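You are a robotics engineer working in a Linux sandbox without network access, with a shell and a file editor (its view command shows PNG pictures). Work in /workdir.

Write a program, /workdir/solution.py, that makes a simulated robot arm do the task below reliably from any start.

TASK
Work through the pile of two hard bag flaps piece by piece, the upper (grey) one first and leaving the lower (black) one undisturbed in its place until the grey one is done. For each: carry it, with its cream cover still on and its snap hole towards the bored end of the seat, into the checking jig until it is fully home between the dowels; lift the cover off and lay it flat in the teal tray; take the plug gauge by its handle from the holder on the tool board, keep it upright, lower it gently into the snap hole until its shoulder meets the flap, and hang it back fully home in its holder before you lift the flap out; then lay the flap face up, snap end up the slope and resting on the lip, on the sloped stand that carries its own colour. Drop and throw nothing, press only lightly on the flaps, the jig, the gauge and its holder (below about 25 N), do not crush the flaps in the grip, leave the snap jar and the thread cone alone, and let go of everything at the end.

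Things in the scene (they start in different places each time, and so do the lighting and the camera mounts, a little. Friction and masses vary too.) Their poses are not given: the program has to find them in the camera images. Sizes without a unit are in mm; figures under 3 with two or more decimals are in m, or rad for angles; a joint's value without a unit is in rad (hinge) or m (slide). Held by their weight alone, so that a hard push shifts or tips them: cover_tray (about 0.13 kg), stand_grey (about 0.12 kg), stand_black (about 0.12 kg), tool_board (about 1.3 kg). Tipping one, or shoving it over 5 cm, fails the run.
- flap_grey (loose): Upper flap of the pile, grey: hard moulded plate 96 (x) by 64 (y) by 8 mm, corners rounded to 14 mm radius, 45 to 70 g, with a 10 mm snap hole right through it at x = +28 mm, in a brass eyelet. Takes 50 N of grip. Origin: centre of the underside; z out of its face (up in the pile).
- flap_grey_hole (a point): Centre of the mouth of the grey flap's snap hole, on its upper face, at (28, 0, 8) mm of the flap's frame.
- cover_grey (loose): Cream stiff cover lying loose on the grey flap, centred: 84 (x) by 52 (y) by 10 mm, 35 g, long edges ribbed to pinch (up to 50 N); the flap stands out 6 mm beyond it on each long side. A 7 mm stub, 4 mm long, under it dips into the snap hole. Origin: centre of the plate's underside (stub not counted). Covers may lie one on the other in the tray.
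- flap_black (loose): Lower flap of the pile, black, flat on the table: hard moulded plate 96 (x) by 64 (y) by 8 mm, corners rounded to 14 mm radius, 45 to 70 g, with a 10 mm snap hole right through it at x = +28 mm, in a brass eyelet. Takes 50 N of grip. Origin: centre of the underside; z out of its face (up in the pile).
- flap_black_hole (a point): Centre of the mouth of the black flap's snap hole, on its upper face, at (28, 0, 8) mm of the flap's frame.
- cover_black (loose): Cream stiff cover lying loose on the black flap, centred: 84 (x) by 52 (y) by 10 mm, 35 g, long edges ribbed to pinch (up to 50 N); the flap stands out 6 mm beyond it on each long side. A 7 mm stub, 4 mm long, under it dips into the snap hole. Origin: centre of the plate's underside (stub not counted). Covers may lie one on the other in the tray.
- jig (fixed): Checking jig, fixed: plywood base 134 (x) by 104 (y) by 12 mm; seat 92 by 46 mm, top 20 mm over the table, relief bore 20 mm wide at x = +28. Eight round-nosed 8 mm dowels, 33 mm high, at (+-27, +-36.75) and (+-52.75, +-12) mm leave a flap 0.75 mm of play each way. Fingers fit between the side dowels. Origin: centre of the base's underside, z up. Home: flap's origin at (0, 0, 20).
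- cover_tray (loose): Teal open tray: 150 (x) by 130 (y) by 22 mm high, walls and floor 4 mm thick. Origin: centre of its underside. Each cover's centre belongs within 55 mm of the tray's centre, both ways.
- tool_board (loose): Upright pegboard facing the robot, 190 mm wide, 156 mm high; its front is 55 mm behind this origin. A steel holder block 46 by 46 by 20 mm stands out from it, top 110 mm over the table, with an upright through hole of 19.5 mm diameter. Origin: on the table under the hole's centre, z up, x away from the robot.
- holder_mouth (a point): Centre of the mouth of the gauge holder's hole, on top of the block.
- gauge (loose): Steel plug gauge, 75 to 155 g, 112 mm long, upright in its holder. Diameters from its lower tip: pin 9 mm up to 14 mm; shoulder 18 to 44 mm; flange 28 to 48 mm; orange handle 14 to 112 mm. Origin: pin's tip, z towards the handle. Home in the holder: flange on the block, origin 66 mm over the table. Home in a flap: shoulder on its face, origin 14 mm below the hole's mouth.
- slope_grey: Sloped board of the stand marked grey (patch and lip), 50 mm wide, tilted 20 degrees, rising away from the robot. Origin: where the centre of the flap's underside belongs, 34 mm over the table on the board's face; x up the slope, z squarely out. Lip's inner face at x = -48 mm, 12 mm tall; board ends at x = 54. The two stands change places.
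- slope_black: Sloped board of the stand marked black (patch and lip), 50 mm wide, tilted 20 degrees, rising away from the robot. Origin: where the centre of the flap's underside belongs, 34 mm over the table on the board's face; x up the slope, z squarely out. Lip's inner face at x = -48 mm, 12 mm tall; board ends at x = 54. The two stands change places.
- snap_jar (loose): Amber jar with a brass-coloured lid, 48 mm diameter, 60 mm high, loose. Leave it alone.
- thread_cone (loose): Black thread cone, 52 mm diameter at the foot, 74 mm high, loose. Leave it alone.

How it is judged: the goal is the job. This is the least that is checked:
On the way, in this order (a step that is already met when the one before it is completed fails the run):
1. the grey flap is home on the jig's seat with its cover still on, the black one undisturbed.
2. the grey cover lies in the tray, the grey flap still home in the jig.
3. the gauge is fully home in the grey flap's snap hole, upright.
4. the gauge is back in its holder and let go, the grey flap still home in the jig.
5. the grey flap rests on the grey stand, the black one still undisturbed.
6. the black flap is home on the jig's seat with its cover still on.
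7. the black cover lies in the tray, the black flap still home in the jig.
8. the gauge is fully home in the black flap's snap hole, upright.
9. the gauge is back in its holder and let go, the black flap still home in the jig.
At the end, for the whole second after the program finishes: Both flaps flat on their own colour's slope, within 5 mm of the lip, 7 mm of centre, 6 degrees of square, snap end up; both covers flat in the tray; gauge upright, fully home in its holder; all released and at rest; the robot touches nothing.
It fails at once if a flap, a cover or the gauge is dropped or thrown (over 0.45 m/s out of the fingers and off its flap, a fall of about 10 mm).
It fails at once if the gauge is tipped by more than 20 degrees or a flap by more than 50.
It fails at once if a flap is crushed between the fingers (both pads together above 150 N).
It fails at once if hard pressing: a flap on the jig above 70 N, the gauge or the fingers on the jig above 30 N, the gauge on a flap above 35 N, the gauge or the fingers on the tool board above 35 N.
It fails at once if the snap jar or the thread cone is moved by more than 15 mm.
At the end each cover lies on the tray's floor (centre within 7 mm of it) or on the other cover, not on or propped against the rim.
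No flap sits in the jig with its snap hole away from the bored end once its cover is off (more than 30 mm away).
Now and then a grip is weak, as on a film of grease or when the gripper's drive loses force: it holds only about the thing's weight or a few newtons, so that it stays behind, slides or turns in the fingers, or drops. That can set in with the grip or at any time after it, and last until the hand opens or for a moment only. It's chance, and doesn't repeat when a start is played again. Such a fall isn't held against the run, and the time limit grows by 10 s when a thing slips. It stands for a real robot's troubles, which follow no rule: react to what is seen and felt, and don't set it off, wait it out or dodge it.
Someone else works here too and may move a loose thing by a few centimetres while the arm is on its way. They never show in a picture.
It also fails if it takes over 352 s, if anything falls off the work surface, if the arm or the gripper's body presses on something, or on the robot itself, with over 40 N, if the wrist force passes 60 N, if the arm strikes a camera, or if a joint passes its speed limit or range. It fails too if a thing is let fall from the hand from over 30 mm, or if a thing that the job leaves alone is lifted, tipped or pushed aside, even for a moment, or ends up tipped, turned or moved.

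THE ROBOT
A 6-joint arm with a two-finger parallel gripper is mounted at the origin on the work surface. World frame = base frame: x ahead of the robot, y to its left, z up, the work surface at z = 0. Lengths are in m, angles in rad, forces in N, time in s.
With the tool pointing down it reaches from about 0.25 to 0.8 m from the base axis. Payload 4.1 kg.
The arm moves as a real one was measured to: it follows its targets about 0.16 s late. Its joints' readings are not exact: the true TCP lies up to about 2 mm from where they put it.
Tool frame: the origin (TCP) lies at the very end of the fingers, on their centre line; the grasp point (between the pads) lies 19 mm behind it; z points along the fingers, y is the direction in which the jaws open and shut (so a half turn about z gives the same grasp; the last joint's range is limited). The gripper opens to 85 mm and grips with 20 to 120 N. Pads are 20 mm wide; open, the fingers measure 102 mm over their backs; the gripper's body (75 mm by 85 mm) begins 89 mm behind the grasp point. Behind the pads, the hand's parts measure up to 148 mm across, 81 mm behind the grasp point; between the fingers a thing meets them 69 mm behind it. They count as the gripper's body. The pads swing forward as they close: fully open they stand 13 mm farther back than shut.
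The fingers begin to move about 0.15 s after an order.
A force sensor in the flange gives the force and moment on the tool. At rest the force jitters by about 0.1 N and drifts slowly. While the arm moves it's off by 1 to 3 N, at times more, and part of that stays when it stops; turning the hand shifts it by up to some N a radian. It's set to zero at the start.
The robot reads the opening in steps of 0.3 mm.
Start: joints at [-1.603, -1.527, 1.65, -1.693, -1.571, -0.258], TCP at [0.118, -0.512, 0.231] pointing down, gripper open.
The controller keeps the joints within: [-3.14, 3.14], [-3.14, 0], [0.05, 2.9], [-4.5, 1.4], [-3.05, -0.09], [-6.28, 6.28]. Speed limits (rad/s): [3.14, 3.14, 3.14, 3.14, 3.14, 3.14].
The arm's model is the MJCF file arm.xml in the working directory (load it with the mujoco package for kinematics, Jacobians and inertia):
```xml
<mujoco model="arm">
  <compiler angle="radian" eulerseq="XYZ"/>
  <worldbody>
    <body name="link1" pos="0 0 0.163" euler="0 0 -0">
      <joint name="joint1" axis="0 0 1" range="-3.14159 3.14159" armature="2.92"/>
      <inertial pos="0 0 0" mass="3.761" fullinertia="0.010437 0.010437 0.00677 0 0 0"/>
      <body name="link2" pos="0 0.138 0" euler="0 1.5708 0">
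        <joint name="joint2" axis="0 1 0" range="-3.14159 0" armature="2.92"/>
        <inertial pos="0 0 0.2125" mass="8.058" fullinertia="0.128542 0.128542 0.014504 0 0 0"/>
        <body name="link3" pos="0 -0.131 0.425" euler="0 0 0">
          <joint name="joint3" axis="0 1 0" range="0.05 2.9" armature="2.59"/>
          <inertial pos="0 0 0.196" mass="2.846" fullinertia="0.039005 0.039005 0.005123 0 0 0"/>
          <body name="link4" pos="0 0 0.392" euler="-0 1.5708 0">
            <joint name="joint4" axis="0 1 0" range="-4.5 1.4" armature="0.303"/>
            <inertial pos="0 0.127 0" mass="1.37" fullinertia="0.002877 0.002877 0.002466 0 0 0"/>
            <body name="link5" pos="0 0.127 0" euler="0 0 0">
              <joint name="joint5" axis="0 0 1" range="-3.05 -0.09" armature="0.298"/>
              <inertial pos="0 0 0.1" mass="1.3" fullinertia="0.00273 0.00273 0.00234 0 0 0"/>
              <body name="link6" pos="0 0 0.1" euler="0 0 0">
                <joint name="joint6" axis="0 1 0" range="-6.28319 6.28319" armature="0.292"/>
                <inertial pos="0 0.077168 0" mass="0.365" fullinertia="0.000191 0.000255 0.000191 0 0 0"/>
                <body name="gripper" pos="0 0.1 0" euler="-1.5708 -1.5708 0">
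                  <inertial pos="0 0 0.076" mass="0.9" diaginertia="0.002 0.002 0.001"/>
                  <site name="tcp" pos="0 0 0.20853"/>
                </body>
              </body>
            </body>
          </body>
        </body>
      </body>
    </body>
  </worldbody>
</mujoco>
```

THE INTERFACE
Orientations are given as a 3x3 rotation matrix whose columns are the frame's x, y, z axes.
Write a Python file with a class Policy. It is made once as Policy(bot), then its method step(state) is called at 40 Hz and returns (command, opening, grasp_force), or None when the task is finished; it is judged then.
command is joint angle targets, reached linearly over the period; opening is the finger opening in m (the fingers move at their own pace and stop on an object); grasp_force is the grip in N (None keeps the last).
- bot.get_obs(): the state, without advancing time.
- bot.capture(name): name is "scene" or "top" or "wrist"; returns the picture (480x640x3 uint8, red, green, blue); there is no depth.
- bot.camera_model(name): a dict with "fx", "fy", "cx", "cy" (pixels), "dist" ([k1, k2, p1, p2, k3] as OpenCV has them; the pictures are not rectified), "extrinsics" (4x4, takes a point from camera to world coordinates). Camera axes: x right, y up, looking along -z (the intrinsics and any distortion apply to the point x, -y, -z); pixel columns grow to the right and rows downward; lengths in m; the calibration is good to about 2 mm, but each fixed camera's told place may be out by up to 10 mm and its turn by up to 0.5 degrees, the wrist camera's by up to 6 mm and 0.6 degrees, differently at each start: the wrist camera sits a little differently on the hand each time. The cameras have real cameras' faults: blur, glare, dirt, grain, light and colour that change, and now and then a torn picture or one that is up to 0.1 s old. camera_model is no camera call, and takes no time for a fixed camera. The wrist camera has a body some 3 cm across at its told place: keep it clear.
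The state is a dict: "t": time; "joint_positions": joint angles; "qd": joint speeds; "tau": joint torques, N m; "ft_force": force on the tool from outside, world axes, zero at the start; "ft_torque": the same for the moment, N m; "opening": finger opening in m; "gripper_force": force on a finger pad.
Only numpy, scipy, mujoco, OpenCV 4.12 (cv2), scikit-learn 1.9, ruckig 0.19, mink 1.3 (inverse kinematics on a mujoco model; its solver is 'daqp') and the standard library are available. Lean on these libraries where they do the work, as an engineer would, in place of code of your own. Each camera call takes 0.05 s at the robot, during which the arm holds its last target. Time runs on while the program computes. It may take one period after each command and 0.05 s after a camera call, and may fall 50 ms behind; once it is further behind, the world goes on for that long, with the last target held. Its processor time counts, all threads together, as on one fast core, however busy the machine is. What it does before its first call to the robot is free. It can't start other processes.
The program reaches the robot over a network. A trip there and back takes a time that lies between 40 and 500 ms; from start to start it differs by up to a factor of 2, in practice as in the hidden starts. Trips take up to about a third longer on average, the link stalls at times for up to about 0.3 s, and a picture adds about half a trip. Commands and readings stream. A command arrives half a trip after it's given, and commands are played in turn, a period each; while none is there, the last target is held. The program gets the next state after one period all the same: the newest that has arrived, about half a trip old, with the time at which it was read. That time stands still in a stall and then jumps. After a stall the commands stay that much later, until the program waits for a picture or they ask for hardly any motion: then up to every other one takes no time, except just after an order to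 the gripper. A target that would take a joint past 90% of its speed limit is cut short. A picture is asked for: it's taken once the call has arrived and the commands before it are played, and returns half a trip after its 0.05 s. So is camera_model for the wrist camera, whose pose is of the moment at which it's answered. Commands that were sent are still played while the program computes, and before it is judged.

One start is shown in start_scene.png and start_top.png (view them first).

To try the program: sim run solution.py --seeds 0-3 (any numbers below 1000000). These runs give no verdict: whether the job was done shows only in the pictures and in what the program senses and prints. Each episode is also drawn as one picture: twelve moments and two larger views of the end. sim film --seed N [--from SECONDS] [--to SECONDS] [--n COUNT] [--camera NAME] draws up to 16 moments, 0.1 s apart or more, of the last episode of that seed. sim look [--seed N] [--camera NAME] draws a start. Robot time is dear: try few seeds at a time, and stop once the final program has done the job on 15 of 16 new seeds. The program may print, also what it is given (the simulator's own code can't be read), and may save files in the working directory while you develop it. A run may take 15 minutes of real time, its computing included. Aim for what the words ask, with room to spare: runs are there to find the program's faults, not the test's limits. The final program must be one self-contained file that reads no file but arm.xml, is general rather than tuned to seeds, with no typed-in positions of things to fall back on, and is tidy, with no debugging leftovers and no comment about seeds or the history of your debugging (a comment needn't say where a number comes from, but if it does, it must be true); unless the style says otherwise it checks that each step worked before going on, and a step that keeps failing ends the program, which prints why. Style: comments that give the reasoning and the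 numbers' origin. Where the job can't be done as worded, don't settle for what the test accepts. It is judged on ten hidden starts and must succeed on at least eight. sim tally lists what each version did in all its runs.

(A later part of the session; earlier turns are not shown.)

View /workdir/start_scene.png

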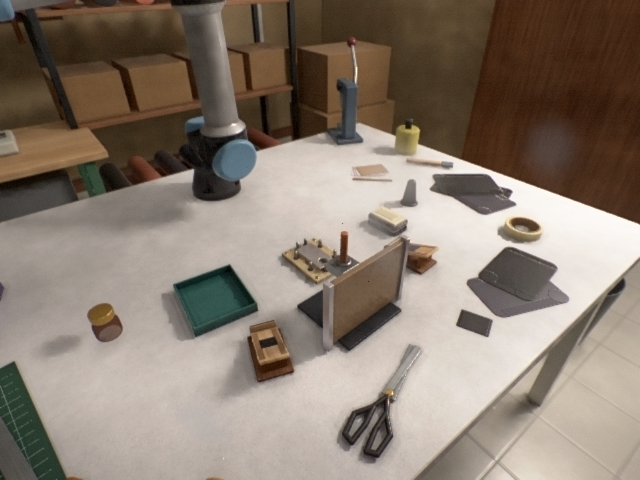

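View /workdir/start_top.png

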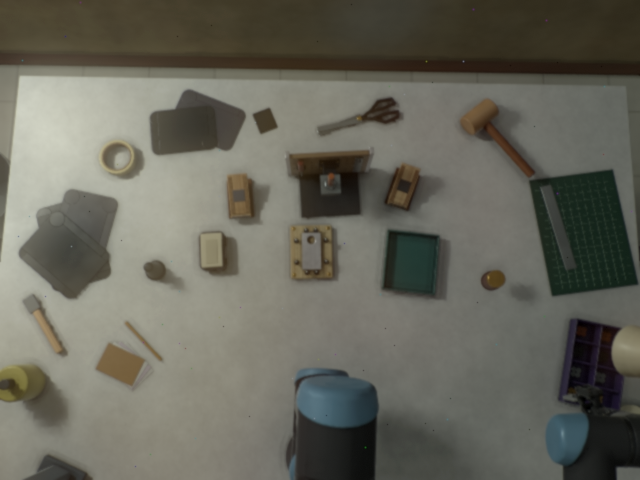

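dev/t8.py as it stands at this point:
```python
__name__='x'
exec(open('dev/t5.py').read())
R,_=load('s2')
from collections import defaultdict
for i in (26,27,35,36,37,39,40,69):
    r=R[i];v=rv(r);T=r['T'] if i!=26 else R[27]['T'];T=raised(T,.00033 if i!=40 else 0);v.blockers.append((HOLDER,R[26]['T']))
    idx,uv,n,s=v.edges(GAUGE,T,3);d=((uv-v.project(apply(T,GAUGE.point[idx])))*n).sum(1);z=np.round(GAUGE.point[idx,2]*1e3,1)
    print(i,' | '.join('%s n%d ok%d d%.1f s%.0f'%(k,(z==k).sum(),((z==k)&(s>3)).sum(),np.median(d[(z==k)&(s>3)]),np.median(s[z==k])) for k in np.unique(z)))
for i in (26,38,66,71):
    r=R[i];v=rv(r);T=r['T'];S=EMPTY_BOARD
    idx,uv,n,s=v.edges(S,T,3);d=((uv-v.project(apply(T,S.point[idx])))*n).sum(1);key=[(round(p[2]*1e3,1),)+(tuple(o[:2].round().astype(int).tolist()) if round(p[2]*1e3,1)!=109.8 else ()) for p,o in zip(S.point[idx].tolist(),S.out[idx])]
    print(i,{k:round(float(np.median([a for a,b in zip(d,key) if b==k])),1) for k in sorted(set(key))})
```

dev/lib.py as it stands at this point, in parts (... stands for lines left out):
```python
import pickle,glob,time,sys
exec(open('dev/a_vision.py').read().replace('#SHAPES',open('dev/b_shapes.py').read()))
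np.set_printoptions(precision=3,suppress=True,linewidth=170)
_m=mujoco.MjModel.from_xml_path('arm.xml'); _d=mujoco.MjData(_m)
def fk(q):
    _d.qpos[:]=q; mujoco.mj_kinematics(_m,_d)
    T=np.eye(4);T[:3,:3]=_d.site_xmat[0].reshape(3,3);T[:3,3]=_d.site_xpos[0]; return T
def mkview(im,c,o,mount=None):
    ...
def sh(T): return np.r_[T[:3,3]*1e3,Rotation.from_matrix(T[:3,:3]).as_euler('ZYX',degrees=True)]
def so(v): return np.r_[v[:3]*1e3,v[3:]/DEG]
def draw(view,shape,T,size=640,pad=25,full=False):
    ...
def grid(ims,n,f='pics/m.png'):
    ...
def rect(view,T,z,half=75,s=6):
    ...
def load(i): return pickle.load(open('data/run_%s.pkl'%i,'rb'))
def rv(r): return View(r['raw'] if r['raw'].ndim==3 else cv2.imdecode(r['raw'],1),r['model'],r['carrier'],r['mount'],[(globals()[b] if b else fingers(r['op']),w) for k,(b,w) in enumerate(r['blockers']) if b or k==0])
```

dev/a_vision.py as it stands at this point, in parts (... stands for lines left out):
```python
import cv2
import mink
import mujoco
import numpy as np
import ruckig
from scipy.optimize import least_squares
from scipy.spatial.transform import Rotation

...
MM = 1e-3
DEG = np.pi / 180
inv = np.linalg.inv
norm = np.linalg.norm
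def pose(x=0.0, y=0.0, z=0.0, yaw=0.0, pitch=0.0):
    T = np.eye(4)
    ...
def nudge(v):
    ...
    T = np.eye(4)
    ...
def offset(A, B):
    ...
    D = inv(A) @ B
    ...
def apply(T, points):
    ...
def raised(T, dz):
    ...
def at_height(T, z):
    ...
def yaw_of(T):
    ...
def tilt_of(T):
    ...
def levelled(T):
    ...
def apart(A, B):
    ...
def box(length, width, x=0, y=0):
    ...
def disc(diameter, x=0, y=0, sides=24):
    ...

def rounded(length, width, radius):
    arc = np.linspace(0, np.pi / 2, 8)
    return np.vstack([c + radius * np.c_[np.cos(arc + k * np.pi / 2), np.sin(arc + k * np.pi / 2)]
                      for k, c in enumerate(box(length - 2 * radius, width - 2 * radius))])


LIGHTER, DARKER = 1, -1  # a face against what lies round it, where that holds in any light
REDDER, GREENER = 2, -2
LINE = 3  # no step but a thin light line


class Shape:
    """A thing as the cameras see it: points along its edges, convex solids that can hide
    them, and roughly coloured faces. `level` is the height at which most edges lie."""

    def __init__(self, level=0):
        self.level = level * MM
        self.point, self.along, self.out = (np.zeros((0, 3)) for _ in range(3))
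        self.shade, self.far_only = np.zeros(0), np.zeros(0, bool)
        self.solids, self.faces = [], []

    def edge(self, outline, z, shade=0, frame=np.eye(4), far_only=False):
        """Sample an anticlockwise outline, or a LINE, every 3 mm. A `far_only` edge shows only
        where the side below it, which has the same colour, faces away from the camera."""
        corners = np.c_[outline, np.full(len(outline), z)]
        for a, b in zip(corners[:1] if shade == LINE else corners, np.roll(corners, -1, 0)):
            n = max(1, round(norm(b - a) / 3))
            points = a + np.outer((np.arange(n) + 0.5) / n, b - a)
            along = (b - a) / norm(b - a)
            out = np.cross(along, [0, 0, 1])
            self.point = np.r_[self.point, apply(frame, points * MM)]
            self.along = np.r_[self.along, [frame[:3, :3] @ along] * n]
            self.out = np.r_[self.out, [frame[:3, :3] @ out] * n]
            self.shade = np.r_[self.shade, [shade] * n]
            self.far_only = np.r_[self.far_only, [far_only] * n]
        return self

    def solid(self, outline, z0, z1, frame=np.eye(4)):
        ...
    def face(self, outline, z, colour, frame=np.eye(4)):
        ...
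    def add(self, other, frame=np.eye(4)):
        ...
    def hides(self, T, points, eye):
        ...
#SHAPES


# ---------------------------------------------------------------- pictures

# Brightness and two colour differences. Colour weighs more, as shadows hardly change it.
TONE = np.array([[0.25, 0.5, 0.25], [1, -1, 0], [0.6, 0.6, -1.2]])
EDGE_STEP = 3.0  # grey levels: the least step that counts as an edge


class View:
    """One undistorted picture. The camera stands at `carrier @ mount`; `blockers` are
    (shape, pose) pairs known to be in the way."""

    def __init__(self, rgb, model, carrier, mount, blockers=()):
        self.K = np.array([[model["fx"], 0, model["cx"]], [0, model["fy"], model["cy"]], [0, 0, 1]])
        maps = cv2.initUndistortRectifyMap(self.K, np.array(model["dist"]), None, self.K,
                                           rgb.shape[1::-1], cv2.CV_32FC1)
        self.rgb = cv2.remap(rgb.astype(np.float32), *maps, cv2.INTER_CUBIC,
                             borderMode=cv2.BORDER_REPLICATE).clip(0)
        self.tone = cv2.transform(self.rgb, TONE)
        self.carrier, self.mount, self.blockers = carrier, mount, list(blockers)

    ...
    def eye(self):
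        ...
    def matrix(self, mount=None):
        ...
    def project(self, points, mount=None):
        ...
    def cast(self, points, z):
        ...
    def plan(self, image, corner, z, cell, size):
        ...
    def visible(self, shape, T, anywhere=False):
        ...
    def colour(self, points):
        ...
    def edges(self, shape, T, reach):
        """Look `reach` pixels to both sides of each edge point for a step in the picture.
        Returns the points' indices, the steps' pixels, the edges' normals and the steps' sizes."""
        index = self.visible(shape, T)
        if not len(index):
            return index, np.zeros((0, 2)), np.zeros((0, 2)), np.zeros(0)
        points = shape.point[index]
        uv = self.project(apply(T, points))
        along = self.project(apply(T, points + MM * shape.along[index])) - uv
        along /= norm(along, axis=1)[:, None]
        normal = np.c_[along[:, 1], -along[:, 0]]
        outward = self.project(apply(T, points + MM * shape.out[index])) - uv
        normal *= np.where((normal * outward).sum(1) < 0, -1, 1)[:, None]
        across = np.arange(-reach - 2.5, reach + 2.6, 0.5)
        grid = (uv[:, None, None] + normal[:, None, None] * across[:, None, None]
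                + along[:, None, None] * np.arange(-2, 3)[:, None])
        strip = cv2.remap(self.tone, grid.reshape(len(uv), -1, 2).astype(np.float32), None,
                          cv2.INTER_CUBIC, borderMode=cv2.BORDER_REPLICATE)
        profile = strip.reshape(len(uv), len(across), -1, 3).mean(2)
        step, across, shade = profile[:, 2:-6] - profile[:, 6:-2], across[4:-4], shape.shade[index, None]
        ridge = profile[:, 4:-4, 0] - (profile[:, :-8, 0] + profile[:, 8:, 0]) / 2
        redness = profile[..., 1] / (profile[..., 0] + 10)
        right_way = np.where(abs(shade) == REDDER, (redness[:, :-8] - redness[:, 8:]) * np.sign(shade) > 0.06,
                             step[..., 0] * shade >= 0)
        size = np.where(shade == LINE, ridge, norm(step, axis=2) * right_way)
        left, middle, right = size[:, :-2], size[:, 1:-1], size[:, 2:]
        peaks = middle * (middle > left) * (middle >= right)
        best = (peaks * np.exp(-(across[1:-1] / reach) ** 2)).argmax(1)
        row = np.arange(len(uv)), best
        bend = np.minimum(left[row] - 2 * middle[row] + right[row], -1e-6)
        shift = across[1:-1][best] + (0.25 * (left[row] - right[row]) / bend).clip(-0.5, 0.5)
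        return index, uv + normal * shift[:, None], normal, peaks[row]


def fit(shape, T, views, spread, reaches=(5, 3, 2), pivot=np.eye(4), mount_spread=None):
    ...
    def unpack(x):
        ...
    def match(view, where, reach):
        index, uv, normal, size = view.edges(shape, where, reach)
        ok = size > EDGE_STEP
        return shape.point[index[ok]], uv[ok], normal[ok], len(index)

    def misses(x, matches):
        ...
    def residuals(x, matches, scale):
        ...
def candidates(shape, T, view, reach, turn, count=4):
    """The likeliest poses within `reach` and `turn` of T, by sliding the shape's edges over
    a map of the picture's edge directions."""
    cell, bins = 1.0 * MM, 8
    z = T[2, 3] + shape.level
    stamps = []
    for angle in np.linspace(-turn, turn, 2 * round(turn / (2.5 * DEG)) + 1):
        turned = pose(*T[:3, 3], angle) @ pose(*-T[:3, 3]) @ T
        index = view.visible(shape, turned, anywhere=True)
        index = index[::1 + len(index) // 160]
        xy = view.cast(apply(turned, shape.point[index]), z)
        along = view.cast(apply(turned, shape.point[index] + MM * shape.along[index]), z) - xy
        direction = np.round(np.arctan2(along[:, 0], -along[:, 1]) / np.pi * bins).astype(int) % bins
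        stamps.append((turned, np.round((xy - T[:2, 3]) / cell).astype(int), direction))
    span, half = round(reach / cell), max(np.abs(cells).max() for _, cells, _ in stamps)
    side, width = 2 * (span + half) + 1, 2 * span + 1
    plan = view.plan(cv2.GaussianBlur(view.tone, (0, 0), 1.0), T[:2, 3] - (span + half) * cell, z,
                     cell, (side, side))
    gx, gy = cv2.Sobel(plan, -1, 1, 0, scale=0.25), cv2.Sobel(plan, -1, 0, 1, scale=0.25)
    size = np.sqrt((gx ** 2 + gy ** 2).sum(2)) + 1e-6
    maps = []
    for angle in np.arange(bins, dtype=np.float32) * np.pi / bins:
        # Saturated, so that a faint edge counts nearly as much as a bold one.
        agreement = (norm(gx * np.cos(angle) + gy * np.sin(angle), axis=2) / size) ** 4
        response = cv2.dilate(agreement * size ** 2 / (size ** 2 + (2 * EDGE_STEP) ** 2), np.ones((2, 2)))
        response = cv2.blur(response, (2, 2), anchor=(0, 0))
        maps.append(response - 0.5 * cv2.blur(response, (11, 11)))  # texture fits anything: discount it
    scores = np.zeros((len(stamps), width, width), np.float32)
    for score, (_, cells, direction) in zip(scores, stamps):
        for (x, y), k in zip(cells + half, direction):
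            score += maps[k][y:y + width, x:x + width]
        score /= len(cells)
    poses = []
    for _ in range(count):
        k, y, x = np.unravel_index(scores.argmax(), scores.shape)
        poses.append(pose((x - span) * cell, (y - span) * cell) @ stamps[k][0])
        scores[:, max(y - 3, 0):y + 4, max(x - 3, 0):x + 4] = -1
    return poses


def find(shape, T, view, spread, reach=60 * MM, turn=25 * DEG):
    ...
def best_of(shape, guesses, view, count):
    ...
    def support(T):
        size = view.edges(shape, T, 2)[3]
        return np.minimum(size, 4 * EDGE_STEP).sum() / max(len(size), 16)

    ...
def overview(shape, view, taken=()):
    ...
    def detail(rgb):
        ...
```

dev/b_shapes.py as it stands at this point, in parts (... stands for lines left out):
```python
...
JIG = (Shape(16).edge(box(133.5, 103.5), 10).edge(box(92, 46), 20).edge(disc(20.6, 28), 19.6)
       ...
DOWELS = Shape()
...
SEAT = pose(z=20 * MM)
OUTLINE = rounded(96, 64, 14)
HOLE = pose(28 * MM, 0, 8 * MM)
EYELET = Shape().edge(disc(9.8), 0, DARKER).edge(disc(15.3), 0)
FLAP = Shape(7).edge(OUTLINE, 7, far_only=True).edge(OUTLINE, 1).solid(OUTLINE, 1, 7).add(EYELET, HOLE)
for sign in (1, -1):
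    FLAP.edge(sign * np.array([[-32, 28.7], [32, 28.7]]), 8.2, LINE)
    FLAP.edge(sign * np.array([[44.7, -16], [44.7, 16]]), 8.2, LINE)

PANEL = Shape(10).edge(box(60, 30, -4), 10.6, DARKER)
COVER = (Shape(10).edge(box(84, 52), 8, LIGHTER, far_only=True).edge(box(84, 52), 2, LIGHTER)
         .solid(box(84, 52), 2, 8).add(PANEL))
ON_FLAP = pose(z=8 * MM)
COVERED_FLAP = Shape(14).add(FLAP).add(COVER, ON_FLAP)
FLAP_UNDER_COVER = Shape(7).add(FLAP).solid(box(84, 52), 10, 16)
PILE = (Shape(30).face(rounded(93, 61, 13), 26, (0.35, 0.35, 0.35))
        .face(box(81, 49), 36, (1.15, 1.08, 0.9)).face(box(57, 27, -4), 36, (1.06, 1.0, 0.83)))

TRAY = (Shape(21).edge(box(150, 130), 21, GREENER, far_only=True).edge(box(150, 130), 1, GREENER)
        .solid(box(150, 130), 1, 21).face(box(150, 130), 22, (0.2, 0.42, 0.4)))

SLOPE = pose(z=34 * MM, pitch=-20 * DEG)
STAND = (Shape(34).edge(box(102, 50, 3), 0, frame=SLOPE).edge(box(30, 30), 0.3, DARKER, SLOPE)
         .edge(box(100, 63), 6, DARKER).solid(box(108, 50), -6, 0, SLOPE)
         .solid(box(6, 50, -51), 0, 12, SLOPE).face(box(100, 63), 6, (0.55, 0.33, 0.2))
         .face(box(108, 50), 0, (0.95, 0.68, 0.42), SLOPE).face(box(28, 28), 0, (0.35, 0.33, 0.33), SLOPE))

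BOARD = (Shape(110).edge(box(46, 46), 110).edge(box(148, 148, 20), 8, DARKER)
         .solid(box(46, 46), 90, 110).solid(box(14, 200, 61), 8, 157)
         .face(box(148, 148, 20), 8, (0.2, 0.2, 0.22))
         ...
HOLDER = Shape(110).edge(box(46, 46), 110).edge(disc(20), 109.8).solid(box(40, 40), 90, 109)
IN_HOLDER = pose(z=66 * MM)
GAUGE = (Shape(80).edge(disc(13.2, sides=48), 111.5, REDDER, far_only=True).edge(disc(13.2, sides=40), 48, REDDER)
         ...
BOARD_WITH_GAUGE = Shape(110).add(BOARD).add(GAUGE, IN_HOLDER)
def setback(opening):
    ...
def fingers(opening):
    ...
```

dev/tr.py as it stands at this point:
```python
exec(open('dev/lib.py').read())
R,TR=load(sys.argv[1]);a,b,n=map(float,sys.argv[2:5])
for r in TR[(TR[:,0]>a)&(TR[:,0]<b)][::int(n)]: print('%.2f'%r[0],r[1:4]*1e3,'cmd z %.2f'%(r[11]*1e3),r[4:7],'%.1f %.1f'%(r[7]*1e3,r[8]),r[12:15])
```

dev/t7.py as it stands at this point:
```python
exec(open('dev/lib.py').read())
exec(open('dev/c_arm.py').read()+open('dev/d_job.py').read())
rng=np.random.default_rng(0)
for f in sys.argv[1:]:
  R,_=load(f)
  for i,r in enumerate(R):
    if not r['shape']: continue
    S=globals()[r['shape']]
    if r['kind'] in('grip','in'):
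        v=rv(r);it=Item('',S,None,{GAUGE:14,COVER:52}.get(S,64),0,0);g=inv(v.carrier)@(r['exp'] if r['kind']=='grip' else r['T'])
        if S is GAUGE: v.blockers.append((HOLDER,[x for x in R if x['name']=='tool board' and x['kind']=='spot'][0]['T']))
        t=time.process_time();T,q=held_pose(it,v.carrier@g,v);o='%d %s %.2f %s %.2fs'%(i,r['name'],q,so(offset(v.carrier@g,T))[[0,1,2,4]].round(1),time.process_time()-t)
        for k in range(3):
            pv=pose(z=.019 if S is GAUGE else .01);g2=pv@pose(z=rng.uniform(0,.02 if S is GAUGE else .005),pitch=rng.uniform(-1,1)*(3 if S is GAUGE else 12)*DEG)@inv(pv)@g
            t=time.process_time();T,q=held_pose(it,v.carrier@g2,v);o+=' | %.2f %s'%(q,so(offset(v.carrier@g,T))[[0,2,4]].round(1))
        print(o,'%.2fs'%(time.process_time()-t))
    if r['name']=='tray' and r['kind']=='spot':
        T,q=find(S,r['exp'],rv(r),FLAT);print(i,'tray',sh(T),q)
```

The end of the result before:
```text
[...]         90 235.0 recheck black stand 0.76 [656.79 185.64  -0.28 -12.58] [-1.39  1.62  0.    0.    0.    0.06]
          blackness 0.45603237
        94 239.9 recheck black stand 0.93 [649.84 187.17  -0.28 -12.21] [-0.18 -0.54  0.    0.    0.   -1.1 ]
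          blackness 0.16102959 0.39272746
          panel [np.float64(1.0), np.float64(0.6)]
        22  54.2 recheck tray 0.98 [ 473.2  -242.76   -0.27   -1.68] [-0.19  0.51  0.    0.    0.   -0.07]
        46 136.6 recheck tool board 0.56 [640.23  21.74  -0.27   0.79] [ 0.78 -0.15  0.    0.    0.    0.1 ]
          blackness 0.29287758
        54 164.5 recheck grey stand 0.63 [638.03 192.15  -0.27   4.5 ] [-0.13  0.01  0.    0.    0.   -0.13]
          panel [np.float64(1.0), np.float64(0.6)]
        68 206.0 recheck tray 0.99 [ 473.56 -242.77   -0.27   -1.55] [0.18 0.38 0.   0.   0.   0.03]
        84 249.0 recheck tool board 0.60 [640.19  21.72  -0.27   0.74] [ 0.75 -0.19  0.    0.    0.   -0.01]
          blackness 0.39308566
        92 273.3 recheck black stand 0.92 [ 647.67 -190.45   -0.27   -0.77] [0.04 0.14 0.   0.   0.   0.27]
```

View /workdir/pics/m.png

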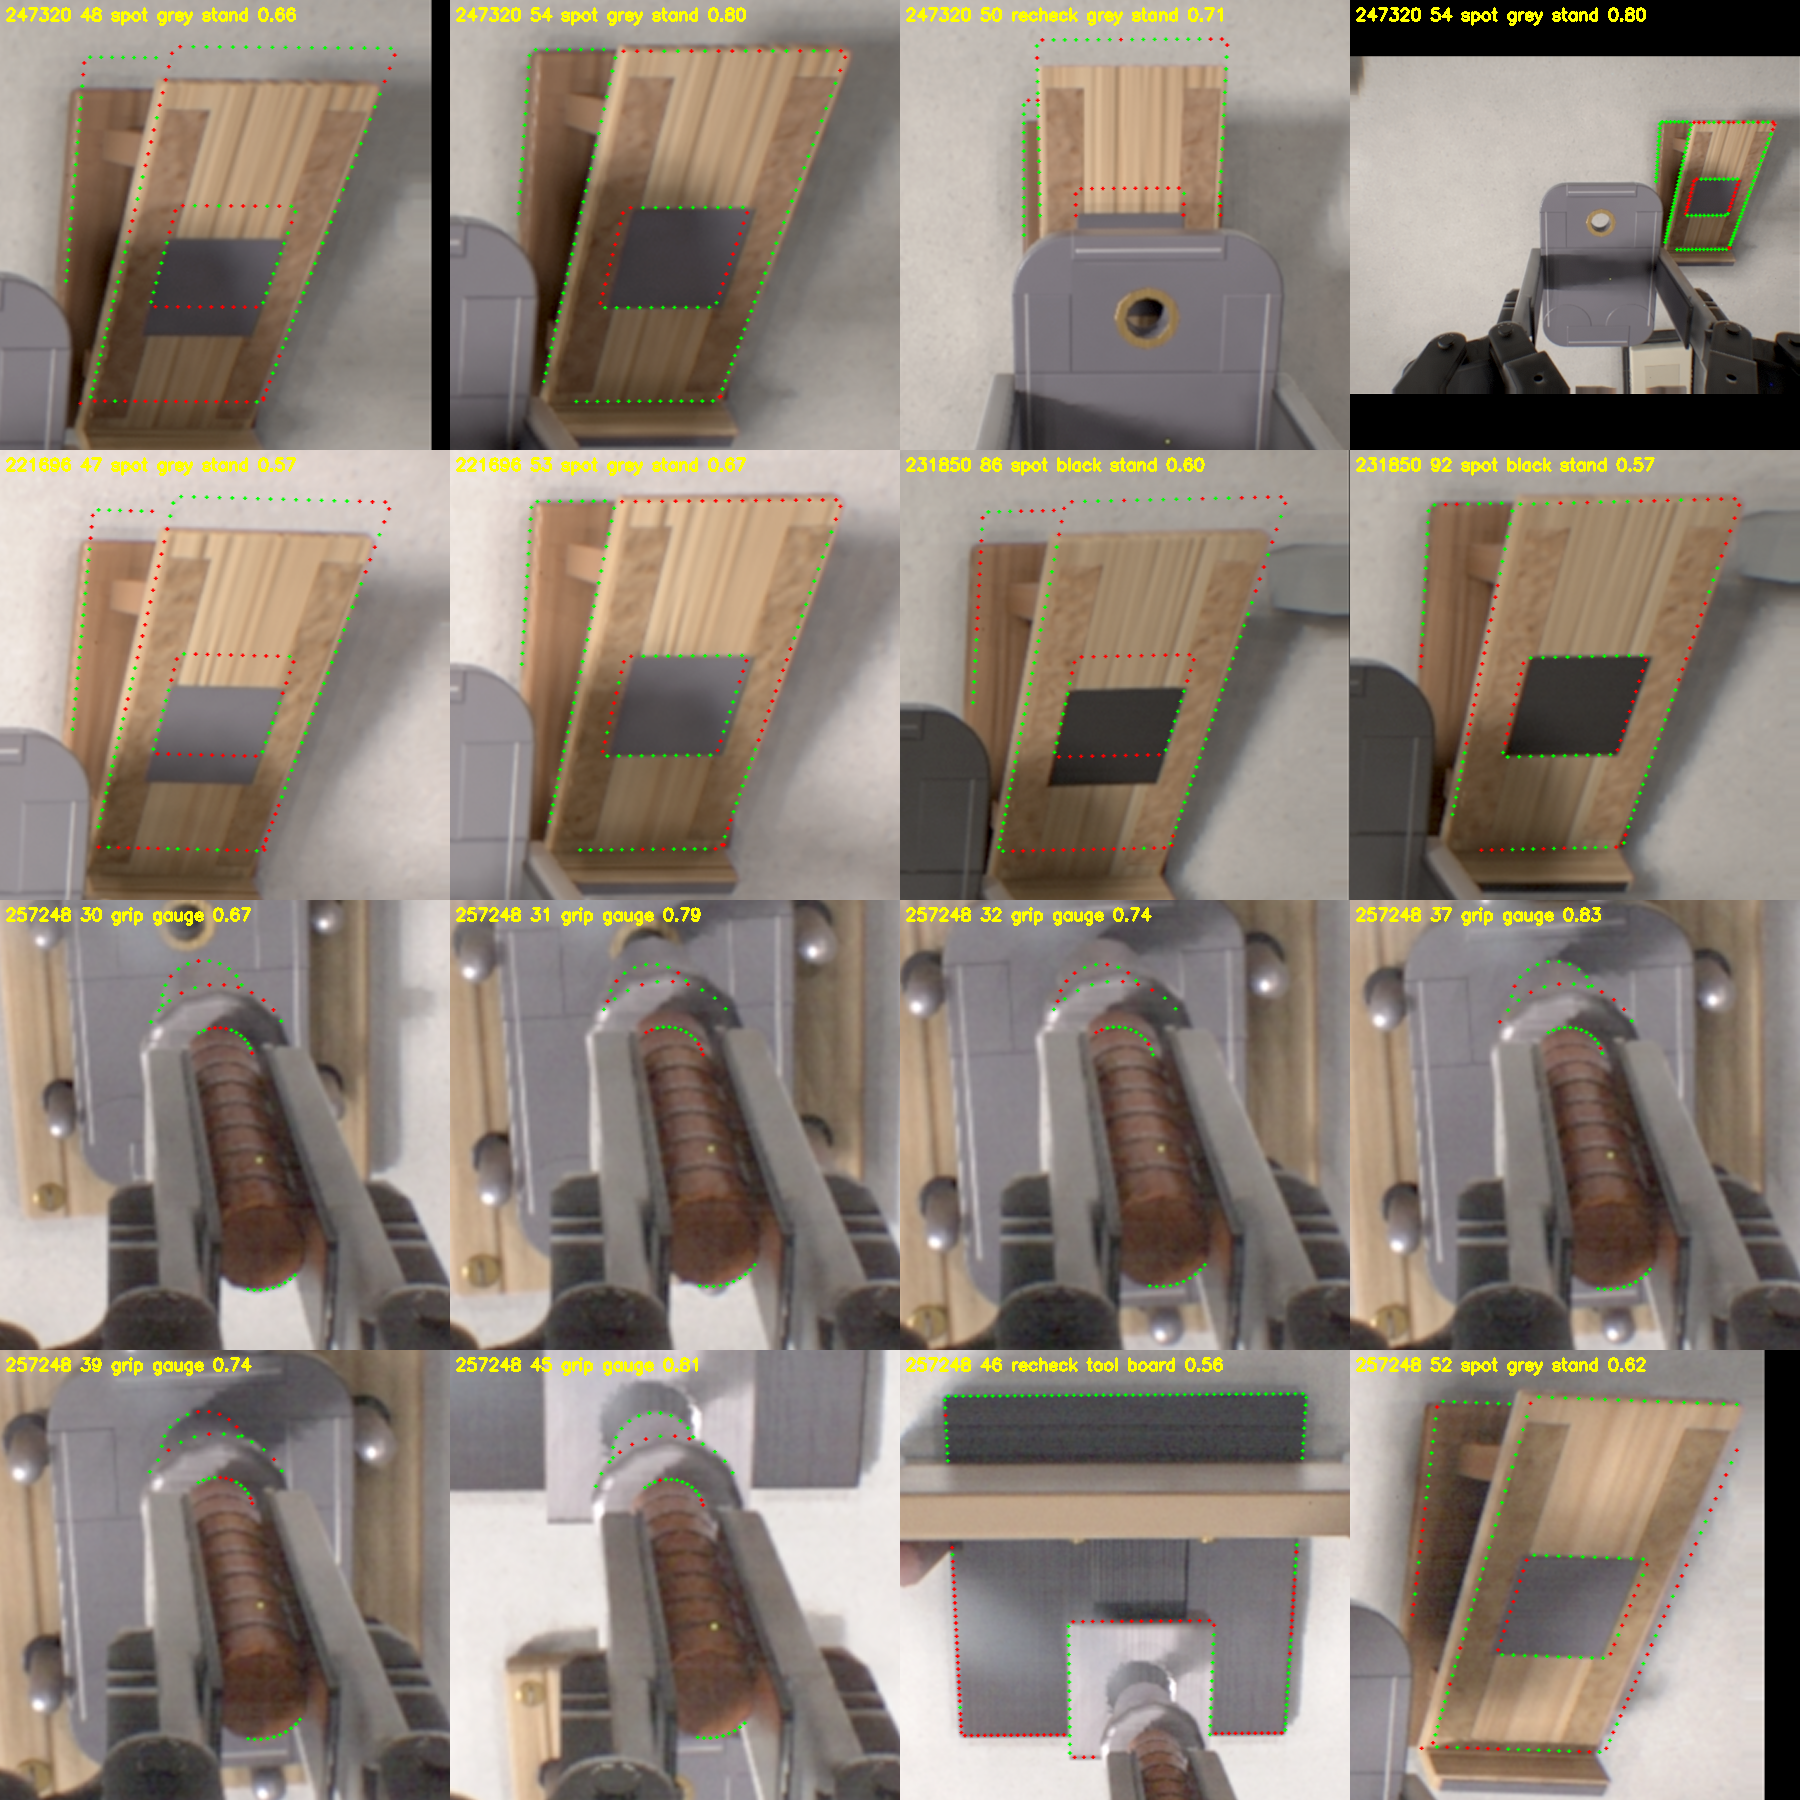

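```bash
cd /workdir; python - <<'E'
exec(open('dev/ed.py').read())
s=open('dev/a_vision.py').read()
a=s.index('LIGHTER, DARKER =');b=s.index('class Shape')
s=s[:a]+'''# What kind of edge to expect: the face inside it against what lies outside, where that holds in any light.
ANY, LIGHTER, DARKER, FAINTLY_DARKER, REDDER, LESS_RED, LIGHT_LINE = range(7)


'''+s[b:]
a=s.index('        across = np.arange(-reach');b=s.index('        left, middle, right')
s=s[:a]+'''        across = np.arange(-reach - 5, reach + 5.1, 0.5)
        grid = (uv[:, None, None] + normal[:, None, None] * across[:, None, None]
                + along[:, None, None] * np.array([-2.25, -0.75, 0.75, 2.25])[:, None])
        strip = cv2.remap(self.tone, grid.reshape(len(uv), -1, 2).astype(np.float32), None,
                          cv2.INTER_CUBIC, borderMode=cv2.BORDER_REPLICATE)
        profile = cv2.resize(strip, (len(across), len(uv)), interpolation=cv2.INTER_AREA)

        def at(values, pixels):
            return values[:, 9 + 2 * pixels:len(across) - 9 + 2 * pixels]

        step = at(profile, -1) - at(profile, 1)
        red = cv2.blur(redness(profile), (7, 1))  # colour is coarser and noisier than brightness
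        ridge = (at(profile, 0) - (at(profile, -2) + at(profile, 2)) / 2)[..., 0]
        kind, across = shape.kind[index, None], across[9:-9]
        size = norm(step, axis=2) * weight(kind, step[..., 0], at(red, -3) - at(red, 3))
        size = np.where(kind == LIGHT_LINE, 2.5 * ridge, size) / self.least_step
'''.replace("len(across) - 9 + 2","values.shape[1] - 9 + 2")+s[b:]
a=s.index('EDGE_STEP = 3.0');b=s.index('class View')
s=s[:a]+'''

def redness(tone):
    """Red less the mean of green and blue, as a share of the brightness."""
    return (0.75 * tone[..., 1] + 0.42 * tone[..., 2]) / (np.abs(tone[..., 0]) + 10)


def weight(kind, lighter, redder):
    """What a step counts for as an edge of this kind, given how much lighter and redder its inside is."""
    return np.choose(kind, [1, lighter > 0, lighter < 0, 2 * (lighter < 0), redder > 0.1, redder < -0.1, 1])


'''+s[b:]
a=s.index("        direction = np.round(np.arctan2");b=s.index('    poses = []\n    for _ in range(count)')
s=s[:a]+'''        outward = np.round(np.arctan2(-along[:, 0], along[:, 1]) / (2 * np.pi) * bins).astype(int) % bins
        stamps.append((turned, np.round((xy - T[:2, 3]) / cell).astype(int), outward, shape.kind[index]))
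    span, half = round(reach / cell), max(np.abs(stamp[1]).max() for stamp in stamps)
    side, width = 2 * (span + half) + 1, 2 * span + 1
    plan = view.plan(cv2.GaussianBlur(view.tone, (0, 0), 1.0), T[:2, 3] - (span + half) * cell, z,
                     cell, (side, side))
    gx, gy = cv2.Sobel(plan, -1, 1, 0, scale=0.25), cv2.Sobel(plan, -1, 0, 1, scale=0.25)
    red_x, red_y = (cv2.Sobel(redness(plan), -1, *order, scale=0.4) for order in ((1, 0), (0, 1)))
    xx, xy, yy = (np.einsum("ijk,ijk->ij", a, b) for a, b in ((gx, gx), (gx, gy), (gy, gy)))
    energy = xx + yy + 1e-6
    strength = energy / (energy + (1.5 * view.least_step) ** 2)  # saturates, so bold edges do not rule

    @functools.cache
    def response(direction, kind):
        c, s = (np.float32(f(2 * np.pi * direction / bins)) for f in (np.cos, np.sin))
        agreement = ((xx * c * c + 2 * xy * c * s + yy * s * s) / energy) ** 2
        fitting = weight(kind, -gx[..., 0] * c - gy[..., 0] * s, -red_x * c - red_y * s)
        value = np.minimum(agreement * strength * fitting, 1).astype(np.float32)
        value = cv2.blur(cv2.dilate(value, np.ones((2, 2))), (2, 2), anchor=(0, 0))
        return value - 0.5 * cv2.blur(value, (11, 11))  # texture fits anything: discount it

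    scores = np.zeros((len(stamps), width, width), np.float32)
    for score, (_, cells, outward, kinds) in zip(scores, stamps):
        for (x, y), direction, kind in zip(cells + half, outward, kinds):
            score += response(direction, kind)[y:y + width, x:x + width]
        score /= len(cells)
'''+s[b:]
s=s.replace('shade=0','kind=ANY').replace('shade == LINE','kind == LIGHT_LINE').replace('a LINE','a LIGHT_LINE').replace('shade','kind').replace('np.zeros(0), np.zeros(0, bool)','np.zeros(0, int), np.zeros(0, bool)')
s=s.replace('size > EDGE_STEP','size > 1').replace('4 * EDGE_STEP','2').replace("and the steps' sizes.","and the steps' sizes,\n        where 1 is the least that counts.")
s=s.replace('import cv2\n','import functools\n\nimport cv2\n')
s=s.replace("        self.carrier, self.mount, self.blockers =","""        # Most of any picture is plain, so the typical step between near pixels is its grain.
        grain = np.median(norm(self.tone[::8, :-2:8] - self.tone[::8, 2::8], axis=2))
        self.least_step = float(max(LS, GK * grain))
        self.carrier, self.mount, self.blockers =""")
s+='\nLS,GK=7,2\n'
open('dev/a_vision.py','w').write(s)
s=open('dev/b_shapes.py').read().replace('GREENER','LESS_RED').replace(' LINE',' LIGHT_LINE').replace('10.6, DARKER','10.6, FAINTLY_DARKER')
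s=s.replace('''edge(box(102, 50, 3), 0, frame=SLOPE).edge(box(30, 30), 0.3, DARKER, SLOPE)
         .edge(box(100, 63), 6, DARKER).solid(box(108, 50), -6, 0, SLOPE)''','''edge(box(108, 50), -0.5, REDDER, SLOPE, far_only=True)
         .edge(box(30, 30), 0.3, LESS_RED, SLOPE).edge(box(30, 30), 0.3, LESS_RED, SLOPE)
         .edge(box(100, 63), 5, REDDER, far_only=True).edge(box(100, 63), 1, REDDER).solid(box(100, 63), 1, 5)
         .edge(box(108, 50), -5.5, REDDER, SLOPE).solid(box(108, 50), -5.5, -0.5, SLOPE)''')
open('dev/b_shapes.py','w').write(s)
sub('lib.py','k>3','k>1')
E
cat > dev/t8.py <<'E'
exec(open('dev/lib.py').read())
exec(open('dev/c_arm.py').read()+open('dev/d_job.py').read())
from collections import defaultdict
PATCH=Shape(34).edge(box(30,30),.3,LESS_RED,SLOPE)
D=defaultdict(list);ims=[]
for f in 's2 247320 221696 231850 257248'.split():
  R,_=load(f);print(f,np.percentile([rv(r).least_step for r in R[6::5]],[0,50,100]))
  for i,r in enumerate(R):
    if r['kind'] in('spot','recheck') and r['shape'] in('STAND','BOARD','TRAY'):
        v=rv(r);S=globals()[r['shape']];T,q=find(S,r['exp'],v,FLAT);tag=r['shape']+r['kind']
        if S is STAND:
            print(i,r['kind'],sh(T)[[0,1,3]],round(q,2));T=fit(PATCH,T,[v],spread(2,2,0,0,0,0))[0];tag+='LR'[int(T[1,3]<0)]*(r['kind']=='spot');ims.append(draw(v,S,T,450))
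        if S is BOARD: T=[x for x in R if x['kind']=='block'][0]['T']
        idx,uv,n,s=v.edges(S,T,4);d=((uv-v.project(apply(T,S.point[idx])))*n).sum(1)
        for p,o,k,fo,a,b in zip(S.point[idx],S.out[idx],S.kind[idx],S.far_only[idx],d,s): D[tag,int(k),bool(fo),'low' if p[2]<.009 else 'high',tuple(o[:2].round().astype(int).tolist())].append((a,b))
for k in sorted(D):
    a=np.array(D[k]);ok=a[:,1]>1
    if ok.sum(): print(k,len(a),round(ok.mean(),2),np.percentile(a[ok,0],[25,50,75]).round(1))
grid(ims[:16],4)
E
python dev/t8.py
```

View /workdir/pics/m.png

```text
s2 [7. 7. 7.]
49 spot [ 643.98  -189.752   17.029] 0.83
247320 [7. 7. 7.]
48 spot [620.596 214.128  -0.145] 0.71
50 recheck [620.539 214.98   -0.892] 0.85
52 recheck [620.535 214.98   -0.888] 0.85
54 spot [620.519 214.155  -0.116] 0.72
56 recheck [620.525 214.808  -0.648] 0.81
94 spot [ 643.435 -186.234   -5.679] 0.72
96 recheck [ 643.596 -186.191   -5.762] 0.79
221696 [7. 7. 7.]
47 spot [631.791 194.861  12.473] 0.73
49 recheck [631.561 195.694  11.674] 0.8
51 recheck [631.568 195.683  11.676] 0.8
53 spot [631.728 194.868  12.355] 0.71
55 recheck [631.585 195.581  11.759] 0.72
95 spot [ 653.116 -200.282    1.211] 0.75
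97 recheck [ 653.149 -200.261    1.174] 0.8
231850 [7. 7. 7.]
48 spot [ 637.89 -206.18   -3.02] 0.67
50 recheck [ 637.904 -205.962   -2.809] 0.62
86 spot [649.967 186.857 -11.993] 0.77
88 recheck [650.158 187.552 -12.816] 0.82
90 recheck [650.15  187.543 -12.797] 0.82
92 spot [649.935 186.86  -11.932] 0.74
94 recheck [650.067 187.356 -12.559] 0.82
257248 [7. 7. 7.]
52 spot [637.99  193.863   5.009] 0.71
54 recheck [637.953 194.299   4.764] 0.81
90 spot [ 647.597 -190.374   -0.902] 0.81
92 recheck [ 647.713 -190.629   -0.626] 0.79
('BOARDrecheck', 0, False, 'high', (-1, 0)) 17 1.0 [-0.1  0.3  0.4]
('BOARDrecheck', 0, False, 'high', (0, -1)) 96 0.96 [0.2 0.4 0.5]
('BOARDrecheck', 0, False, 'high', (0, 1)) 120 1.0 [0.2 0.3 0.4]
('BOARDrecheck', 0, False, 'high', (1, 0)) 120 1.0 [-0.6 -0.4 -0.2]
('BOARDrecheck', 2, False, 'low', (-1, 0)) 202 1.0 [-0.   0.1  0.4]
('BOARDrecheck', 2, False, 'low', (0, -1)) 306 1.0 [0.4 0.7 0.9]
('BOARDrecheck', 2, False, 'low', (0, 1)) 306 1.0 [0.8 1.  1.2]
('BOARDrecheck', 2, False, 'low', (1, 0)) 392 1.0 [1.2 1.6 1.7]
('BOARDspot', 0, False, 'high', (-1, 0)) 120 1.0 [-2.5 -2.3 -1.4]
('BOARDspot', 0, False, 'high', (0, -1)) 120 1.0 [0.3 0.4 0.5]
('BOARDspot', 0, False, 'high', (0, 1)) 120 1.0 [0.3 0.4 0.4]
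('BOARDspot', 0, False, 'high', (1, 0)) 120 1.0 [-0.2 -0.   0.3]
('BOARDspot', 2, False, 'low', (-1, 0)) 392 0.99 [0.2 0.3 0.6]
('BOARDspot', 2, False, 'low', (0, -1)) 288 1.0 [0.2 0.8 1. ]
('BOARDspot', 2, False, 'low', (0, 1)) 288 1.0 [-0.6  1.1  1.1]
('STANDrecheck', 4, True, 'high', (0, -1)) 209 1.0 [-1.5 -1.2 -0.8]
('STANDrecheck', 4, True, 'high', (0, 1)) 218 0.43 [-1.  -0.1  0.6]
('STANDrecheck', 4, True, 'high', (1, 0)) 238 1.0 [-0.8 -0.6 -0.4]
('STANDrecheck', 4, True, 'low', (0, -1)) 16 1.0 [-1.5 -1.3 -1. ]
('STANDrecheck', 4, True, 'low', (0, 1)) 187 1.0 [0.9 1.3 1.5]
('STANDrecheck', 4, True, 'low', (1, 0)) 28 1.0 [0.1 0.4 0.6]
('STANDrecheck', 5, False, 'high', (0, -1)) 52 1.0 [-0.2 -0.1 -0. ]
('STANDrecheck', 5, False, 'high', (0, 1)) 56 1.0 [-0.2 -0.1 -0. ]
('STANDrecheck', 5, False, 'high', (1, 0)) 280 1.0 [-0.1  0.   0.1]
('STANDspotL', 4, False, 'high', (0, 1)) 227 0.69 [-3.7 -2.7 -1.6]
('STANDspotL', 4, False, 'high', (1, 0)) 119 0.94 [-1.6 -1.3 -1. ]
('STANDspotL', 4, False, 'low', (0, 1)) 118 1.0 [0.6 0.9 1.2]
('STANDspotL', 4, False, 'low', (1, 0)) 38 1.0 [0.  0.2 0.3]
('STANDspotL', 4, True, 'high', (0, -1)) 237 1.0 [-1.1 -0.8 -0.4]
('STANDspotL', 4, True, 'low', (-1, 0)) 2 1.0 [-0.3 -0.1  0.1]
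('STANDspotL', 4, True, 'low', (0, -1)) 6 1.0 [-1.2 -0.2 -0. ]
('STANDspotL', 4, True, 'low', (1, 0)) 21 1.0 [-0.3  0.3  0.4]
('STANDspotL', 5, False, 'high', (-1, 0)) 140 0.97 [-0.   0.1  0.2]
('STANDspotL', 5, False, 'high', (0, -1)) 140 1.0 [-0.1  0.   0.2]
('STANDspotL', 5, False, 'high', (0, 1)) 140 1.0 [-0.1  0.   0.2]
('STANDspotL', 5, False, 'high', (1, 0)) 140 1.0 [0.  0.1 0.2]
('STANDspotR', 4, False, 'high', (0, -1)) 161 0.74 [-3.2 -2.7 -0.7]
('STANDspotR', 4, False, 'high', (1, 0)) 85 1.0 [-1.6 -1.2 -1. ]
('STANDspotR', 4, False, 'low', (0, -1)) 98 1.0 [-0.4 -0.2 -0. ]
('STANDspotR', 4, False, 'low', (1, 0)) 8 1.0 [0.1 0.5 2.8]
('STANDspotR', 4, True, 'high', (0, 1)) 170 0.99 [-0.7 -0.1  0.1]
('STANDspotR', 4, True, 'low', (-1, 0)) 5 1.0 [0.4 0.4 0.5]
('STANDspotR', 4, True, 'low', (0, 1)) 36 1.0 [-0.1  0.3  0.5]
('STANDspotR', 4, True, 'low', (1, 0)) 16 1.0 [-0.1  0.2  0.5]
('STANDspotR', 5, False, 'high', (-1, 0)) 100 1.0 [0.  0.1 0.2]
('STANDspotR', 5, False, 'high', (0, -1)) 100 0.98 [-0.1  0.   0. ]
('STANDspotR', 5, False, 'high', (0, 1)) 100 1.0 [-0.1  0.   0.1]
('STANDspotR', 5, False, 'high', (1, 0)) 100 1.0 [0.  0.1 0.2]
('TRAYrecheck', 5, False, 'low', (0, -1)) 400 1.0 [-0.2 -0.1 -0. ]
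('TRAYrecheck', 5, True, 'high', (-1, 0)) 200 1.0 [0.1 0.2 0.3]
('TRAYrecheck', 5, True, 'high', (0, 1)) 193 0.98 [-1.4 -0.9 -0.6]
('TRAYrecheck', 5, True, 'high', (1, 0)) 204 0.98 [0.1 0.2 0.4]
('TRAYspot', 5, False, 'low', (0, -1)) 400 1.0 [-0.2  0.   0.2]
('TRAYspot', 5, True, 'high', (-1, 0)) 432 1.0 [-0.1  0.1  0.3]
('TRAYspot', 5, True, 'high', (0, -1)) 200 1.0 [-0.2 -0.   0.1]
('TRAYspot', 5, True, 'high', (0, 1)) 33 0.97 [-0.7 -0.5 -0.4]
('TRAYspot', 5, True, 'high', (1, 0)) 439 1.0 [-0.1  0.1  0.3]
```

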